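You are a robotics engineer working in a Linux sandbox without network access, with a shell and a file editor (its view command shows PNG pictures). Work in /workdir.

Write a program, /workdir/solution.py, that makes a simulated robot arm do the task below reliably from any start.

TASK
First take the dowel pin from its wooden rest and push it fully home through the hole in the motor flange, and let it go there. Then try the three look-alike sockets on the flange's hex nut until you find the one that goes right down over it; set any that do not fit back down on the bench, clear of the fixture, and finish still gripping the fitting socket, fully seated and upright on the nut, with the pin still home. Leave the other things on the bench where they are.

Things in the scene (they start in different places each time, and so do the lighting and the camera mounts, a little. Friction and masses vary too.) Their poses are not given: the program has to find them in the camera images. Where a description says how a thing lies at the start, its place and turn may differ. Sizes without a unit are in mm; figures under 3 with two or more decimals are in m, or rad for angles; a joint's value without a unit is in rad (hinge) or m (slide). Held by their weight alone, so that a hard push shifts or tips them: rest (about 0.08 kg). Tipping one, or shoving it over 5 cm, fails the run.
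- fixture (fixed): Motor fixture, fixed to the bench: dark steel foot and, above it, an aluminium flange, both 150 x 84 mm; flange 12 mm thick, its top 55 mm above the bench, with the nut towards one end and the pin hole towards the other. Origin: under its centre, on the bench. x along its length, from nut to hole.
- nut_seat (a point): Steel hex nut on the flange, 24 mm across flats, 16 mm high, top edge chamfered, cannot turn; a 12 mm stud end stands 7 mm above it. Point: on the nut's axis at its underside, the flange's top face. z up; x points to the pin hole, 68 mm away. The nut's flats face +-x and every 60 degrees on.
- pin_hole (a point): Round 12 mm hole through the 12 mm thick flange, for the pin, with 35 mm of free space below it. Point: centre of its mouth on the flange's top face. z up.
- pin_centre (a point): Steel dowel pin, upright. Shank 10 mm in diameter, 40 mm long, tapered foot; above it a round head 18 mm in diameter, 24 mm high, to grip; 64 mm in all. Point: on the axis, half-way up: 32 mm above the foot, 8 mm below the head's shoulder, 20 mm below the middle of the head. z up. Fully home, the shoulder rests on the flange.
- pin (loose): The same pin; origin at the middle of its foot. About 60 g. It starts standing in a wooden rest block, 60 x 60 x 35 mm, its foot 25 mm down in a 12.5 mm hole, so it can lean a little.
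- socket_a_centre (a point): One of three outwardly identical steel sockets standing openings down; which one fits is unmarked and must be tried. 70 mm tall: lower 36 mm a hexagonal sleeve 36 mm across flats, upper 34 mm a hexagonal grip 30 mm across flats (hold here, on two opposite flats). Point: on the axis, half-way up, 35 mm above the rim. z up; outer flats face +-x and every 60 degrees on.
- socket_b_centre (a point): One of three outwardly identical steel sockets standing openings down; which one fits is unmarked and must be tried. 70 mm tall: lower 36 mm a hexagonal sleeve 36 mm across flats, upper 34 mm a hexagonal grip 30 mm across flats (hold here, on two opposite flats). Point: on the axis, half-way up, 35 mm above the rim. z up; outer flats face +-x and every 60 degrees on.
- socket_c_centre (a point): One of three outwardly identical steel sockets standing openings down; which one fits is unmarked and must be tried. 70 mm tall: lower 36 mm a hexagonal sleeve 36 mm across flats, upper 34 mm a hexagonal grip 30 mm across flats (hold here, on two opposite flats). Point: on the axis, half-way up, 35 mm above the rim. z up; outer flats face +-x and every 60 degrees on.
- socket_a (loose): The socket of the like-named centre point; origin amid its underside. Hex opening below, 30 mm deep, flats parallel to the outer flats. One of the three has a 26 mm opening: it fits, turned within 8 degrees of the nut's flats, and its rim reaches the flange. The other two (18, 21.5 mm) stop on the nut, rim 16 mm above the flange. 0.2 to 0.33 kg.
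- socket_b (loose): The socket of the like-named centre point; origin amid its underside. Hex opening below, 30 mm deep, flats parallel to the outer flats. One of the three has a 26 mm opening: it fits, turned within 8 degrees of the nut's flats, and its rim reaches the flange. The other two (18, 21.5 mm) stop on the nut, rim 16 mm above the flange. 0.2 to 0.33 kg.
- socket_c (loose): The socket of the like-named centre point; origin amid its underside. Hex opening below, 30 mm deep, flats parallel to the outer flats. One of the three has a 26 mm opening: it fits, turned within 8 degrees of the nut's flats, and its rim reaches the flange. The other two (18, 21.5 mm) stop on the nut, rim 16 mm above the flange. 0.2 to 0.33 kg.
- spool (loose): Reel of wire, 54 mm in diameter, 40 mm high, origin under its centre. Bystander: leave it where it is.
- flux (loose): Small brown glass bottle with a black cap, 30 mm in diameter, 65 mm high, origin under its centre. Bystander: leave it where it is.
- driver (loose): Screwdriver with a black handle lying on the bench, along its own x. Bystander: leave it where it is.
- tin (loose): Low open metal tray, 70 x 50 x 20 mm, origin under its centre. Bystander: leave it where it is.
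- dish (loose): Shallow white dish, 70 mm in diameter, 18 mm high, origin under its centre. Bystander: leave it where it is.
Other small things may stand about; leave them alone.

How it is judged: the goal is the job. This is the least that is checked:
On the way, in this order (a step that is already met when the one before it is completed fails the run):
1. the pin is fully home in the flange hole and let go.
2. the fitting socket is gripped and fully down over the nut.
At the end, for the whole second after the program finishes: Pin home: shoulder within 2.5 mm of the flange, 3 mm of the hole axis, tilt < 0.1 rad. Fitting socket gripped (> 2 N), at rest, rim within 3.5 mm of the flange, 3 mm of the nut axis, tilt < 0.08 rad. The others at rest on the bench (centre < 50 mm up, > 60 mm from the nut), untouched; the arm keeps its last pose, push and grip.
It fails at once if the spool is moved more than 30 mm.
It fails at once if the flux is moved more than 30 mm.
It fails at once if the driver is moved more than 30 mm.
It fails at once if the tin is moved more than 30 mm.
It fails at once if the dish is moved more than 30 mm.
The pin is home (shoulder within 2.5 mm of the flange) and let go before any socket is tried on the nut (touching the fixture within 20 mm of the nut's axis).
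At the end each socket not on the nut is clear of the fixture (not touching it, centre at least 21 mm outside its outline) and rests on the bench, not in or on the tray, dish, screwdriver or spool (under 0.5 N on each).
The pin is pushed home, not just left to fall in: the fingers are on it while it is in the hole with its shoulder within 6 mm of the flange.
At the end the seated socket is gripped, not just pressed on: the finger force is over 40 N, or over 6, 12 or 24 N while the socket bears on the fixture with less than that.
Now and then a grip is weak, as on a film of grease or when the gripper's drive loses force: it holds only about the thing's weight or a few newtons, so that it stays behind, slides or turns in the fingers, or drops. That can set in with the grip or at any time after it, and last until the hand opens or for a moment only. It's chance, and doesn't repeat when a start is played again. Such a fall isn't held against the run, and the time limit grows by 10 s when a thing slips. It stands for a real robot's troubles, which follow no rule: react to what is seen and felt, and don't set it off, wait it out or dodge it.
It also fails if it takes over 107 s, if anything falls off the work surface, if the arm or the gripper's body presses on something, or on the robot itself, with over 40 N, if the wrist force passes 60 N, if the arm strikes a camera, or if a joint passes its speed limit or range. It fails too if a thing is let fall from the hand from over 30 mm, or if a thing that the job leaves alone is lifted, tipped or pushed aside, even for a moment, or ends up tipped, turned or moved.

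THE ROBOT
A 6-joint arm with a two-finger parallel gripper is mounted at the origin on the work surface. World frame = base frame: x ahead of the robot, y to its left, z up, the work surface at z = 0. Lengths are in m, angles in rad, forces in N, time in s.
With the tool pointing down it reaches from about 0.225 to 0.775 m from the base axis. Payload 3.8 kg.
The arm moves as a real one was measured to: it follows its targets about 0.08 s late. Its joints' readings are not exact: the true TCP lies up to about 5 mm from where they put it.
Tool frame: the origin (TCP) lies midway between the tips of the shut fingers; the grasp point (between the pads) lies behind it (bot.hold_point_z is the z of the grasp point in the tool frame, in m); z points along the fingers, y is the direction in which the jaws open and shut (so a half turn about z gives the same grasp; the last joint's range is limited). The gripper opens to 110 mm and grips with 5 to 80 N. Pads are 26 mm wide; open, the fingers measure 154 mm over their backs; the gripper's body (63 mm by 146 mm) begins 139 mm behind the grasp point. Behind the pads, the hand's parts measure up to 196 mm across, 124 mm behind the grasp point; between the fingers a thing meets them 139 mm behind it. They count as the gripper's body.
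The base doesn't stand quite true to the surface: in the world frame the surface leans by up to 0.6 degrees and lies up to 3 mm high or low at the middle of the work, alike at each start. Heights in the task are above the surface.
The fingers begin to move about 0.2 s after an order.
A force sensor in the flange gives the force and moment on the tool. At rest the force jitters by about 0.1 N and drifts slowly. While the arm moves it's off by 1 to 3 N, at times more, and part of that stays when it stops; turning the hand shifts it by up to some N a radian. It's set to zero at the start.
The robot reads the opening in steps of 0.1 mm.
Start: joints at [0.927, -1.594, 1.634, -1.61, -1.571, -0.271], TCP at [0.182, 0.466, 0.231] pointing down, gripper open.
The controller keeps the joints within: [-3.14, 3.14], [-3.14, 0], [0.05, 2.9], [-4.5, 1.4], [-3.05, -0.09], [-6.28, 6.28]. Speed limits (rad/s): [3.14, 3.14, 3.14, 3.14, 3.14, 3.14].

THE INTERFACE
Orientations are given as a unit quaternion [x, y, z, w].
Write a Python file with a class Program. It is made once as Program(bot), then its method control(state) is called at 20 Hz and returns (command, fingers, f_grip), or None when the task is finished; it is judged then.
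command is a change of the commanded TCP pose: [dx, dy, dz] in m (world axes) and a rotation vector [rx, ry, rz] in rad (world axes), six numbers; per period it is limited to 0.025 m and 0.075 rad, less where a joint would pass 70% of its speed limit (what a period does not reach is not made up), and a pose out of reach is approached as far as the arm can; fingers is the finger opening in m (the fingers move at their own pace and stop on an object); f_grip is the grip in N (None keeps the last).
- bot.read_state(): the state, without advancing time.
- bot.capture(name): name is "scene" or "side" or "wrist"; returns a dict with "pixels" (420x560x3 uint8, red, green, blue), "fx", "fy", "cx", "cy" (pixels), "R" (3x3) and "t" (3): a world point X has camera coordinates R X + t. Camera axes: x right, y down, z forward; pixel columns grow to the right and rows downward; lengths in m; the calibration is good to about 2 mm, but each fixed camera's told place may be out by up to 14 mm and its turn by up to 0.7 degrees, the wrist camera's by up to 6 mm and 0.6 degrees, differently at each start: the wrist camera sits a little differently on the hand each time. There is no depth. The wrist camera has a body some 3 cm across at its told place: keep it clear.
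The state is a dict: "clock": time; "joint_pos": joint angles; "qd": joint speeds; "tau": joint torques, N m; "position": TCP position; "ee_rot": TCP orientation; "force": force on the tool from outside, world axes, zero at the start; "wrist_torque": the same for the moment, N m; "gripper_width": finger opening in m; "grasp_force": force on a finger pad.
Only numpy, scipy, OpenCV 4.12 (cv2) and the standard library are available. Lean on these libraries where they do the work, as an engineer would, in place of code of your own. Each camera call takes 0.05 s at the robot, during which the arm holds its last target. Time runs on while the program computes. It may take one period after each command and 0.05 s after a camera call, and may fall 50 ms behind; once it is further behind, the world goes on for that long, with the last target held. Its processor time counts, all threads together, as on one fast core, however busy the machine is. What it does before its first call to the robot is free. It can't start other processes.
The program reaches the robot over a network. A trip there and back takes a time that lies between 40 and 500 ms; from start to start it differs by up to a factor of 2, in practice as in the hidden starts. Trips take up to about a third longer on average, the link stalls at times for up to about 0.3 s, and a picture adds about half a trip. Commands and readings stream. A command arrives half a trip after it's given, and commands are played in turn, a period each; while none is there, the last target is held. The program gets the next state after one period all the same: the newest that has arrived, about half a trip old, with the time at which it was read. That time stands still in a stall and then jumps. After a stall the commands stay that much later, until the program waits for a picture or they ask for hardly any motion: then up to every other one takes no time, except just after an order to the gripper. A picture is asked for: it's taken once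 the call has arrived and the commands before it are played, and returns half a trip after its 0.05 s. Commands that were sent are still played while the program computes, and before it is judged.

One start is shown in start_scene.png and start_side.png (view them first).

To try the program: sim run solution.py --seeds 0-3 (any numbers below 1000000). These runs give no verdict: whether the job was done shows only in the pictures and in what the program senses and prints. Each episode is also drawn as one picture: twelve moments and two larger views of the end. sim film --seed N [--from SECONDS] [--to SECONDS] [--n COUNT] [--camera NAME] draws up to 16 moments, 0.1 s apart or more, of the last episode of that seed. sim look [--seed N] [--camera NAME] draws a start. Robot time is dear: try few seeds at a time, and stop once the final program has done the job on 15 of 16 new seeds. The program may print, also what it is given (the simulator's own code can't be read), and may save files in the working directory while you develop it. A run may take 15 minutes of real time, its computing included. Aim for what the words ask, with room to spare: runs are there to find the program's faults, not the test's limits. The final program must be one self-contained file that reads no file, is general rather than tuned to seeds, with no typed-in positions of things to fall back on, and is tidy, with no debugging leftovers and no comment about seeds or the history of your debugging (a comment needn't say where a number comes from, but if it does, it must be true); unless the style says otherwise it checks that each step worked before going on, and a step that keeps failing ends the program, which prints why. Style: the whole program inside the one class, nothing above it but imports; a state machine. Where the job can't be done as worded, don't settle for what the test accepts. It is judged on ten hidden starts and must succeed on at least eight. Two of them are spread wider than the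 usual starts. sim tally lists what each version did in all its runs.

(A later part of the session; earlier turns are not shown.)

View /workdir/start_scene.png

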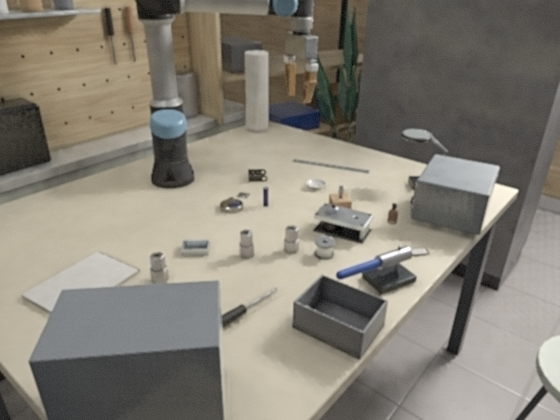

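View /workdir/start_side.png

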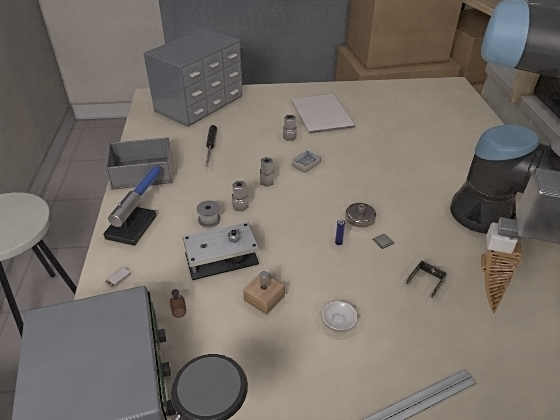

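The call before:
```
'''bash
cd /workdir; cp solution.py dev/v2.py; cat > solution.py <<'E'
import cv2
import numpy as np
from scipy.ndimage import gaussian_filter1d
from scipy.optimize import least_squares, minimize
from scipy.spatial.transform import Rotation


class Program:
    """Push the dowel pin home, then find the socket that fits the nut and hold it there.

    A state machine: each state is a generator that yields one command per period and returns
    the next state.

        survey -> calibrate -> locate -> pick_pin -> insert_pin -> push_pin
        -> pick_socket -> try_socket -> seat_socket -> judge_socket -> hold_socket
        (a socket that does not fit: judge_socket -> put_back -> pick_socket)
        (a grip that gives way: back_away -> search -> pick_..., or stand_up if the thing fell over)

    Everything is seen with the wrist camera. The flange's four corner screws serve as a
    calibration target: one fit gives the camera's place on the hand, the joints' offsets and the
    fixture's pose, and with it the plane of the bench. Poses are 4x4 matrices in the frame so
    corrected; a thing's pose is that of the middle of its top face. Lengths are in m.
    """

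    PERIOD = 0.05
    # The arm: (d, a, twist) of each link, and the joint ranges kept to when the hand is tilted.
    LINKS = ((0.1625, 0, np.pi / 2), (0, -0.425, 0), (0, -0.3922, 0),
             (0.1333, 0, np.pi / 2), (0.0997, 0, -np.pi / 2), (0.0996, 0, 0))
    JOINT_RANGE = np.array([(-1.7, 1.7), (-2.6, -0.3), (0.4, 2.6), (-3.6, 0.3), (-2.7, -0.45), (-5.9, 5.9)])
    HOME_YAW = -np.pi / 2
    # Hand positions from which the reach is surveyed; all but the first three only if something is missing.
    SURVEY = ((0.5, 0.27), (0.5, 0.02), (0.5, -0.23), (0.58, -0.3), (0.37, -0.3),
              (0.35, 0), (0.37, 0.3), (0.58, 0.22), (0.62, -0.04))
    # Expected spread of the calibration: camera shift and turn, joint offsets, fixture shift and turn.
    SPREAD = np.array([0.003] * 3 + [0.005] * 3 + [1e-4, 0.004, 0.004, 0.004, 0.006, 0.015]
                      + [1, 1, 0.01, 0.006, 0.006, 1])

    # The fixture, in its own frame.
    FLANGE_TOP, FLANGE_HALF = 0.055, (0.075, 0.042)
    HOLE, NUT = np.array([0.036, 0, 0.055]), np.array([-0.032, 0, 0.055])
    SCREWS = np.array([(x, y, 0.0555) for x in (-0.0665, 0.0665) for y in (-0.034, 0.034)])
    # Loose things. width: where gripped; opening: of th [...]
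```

View /workdir/m.png

```text
12295636 [array([ 0.5405, -0.2544]), array([ 0.4207, -0.0487]), array([ 0.454 , -0.3217])] [0.64  0.279 0.029] 0.10838959400000014
  [array([ 0.4825, -0.0015,  0.0179]), array([0.4795, 0.0585, 0.018 ])] True
  [array([0.484 , 0.0375, 0.018 ]), array([ 0.481 , -0.0225,  0.0178])] True
  standing None 0.04555886499999984
  34.9 s  DBG fallen [0.4816, 0.0049, 0.019, 1.4897, 0.0455] -0.190
  t 0.602933792
3048561 [array([ 0.6133, -0.267 ]), array([ 0.4226, -0.0262]), array([ 0.4395, -0.2639])] [0.565 0.24  0.029] 0.11584954999999986
  [array([0.5485, 0.078 , 0.0183])] True
  [array([0.5485, 0.0255, 0.0181]), array([0.5695, 0.2475, 0.0191])] True
  standing [-0.055  -0.0333  0.1248] 0.052181709999999715
  35.9 s  DBG fallen [0.5625, 0.0569, 0.0729, 2.9516, 0.0056] -0.100
  t 0.7376669169999999
10210824 [array([ 0.5963, -0.1478]), array([ 0.4086, -0.1197]), array([ 0.4354, -0.3396])] [0.499  0.228  0.0287] 0.10691658299999984
  [array([0.6865, 0.24  , 0.0189]), array([0.652 , 0.2895, 0.0189])] False
  [array([0.685 , 0.237 , 0.0188]), array([0.6505, 0.2865, 0.0189])] False
  25.1 s  DBG fallen [0.6782, 0.2477, 0.01, 2.1133, -0.0089] -0.262
  t 0.47063889000000003
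  clear True
[[-0.4207  0.8564 -0.2993  0.6854]
 [ 0.696   0.5163  0.4991  0.2357]
 [ 0.5819  0.0017 -0.8132  0.0082]
 [ 0.      0.      0.      1.    ]] 
 [[ 0.0006 -1.      0.0004  0.6769]
 [-0.5719  0.      0.8203  0.114 ]
 [-0.8203 -0.0008 -0.5719  0.0596]
 [ 0.      0.      0.      1.    ]] 1.0416666666666663 5.303026306610809 0.0919609109999997
9782205 [array([ 0.4601, -0.1289]), array([ 0.5434, -0.1825]), array([ 0.5621, -0.3559])] [0.487  0.258  0.0289] 0.0997110069999998
  [array([0.5365, 0.171 , 0.0187]), array([0.478 , 0.2655, 0.019 ])] False
  [array([0.538 , 0.162 , 0.0186])] False
  23.1 s  DBG fallen [0.534, 0.1773, 0.006, 2.0216, 0.0179] -0.271
  t 0.4577919330000002
  clear True
[[ 0.2979 -0.9001 -0.318   0.5401]
 [-0.6116 -0.4357  0.6604  0.1648]
 [-0.733  -0.0023 -0.6802  0.0106]
 [ 0.      0.      0.      1.    ]] 
 [[-0.526  -0.7071 -0.4726  0.628 ]
 [-0.5279  0.7071 -0.4705  0.0079]
 [ 0.6668  0.002  -0.7452  0.0592]
 [ 0.      0.      0.      1.    ]] 0.0 4.717942754221356 0.10153979800000013
```

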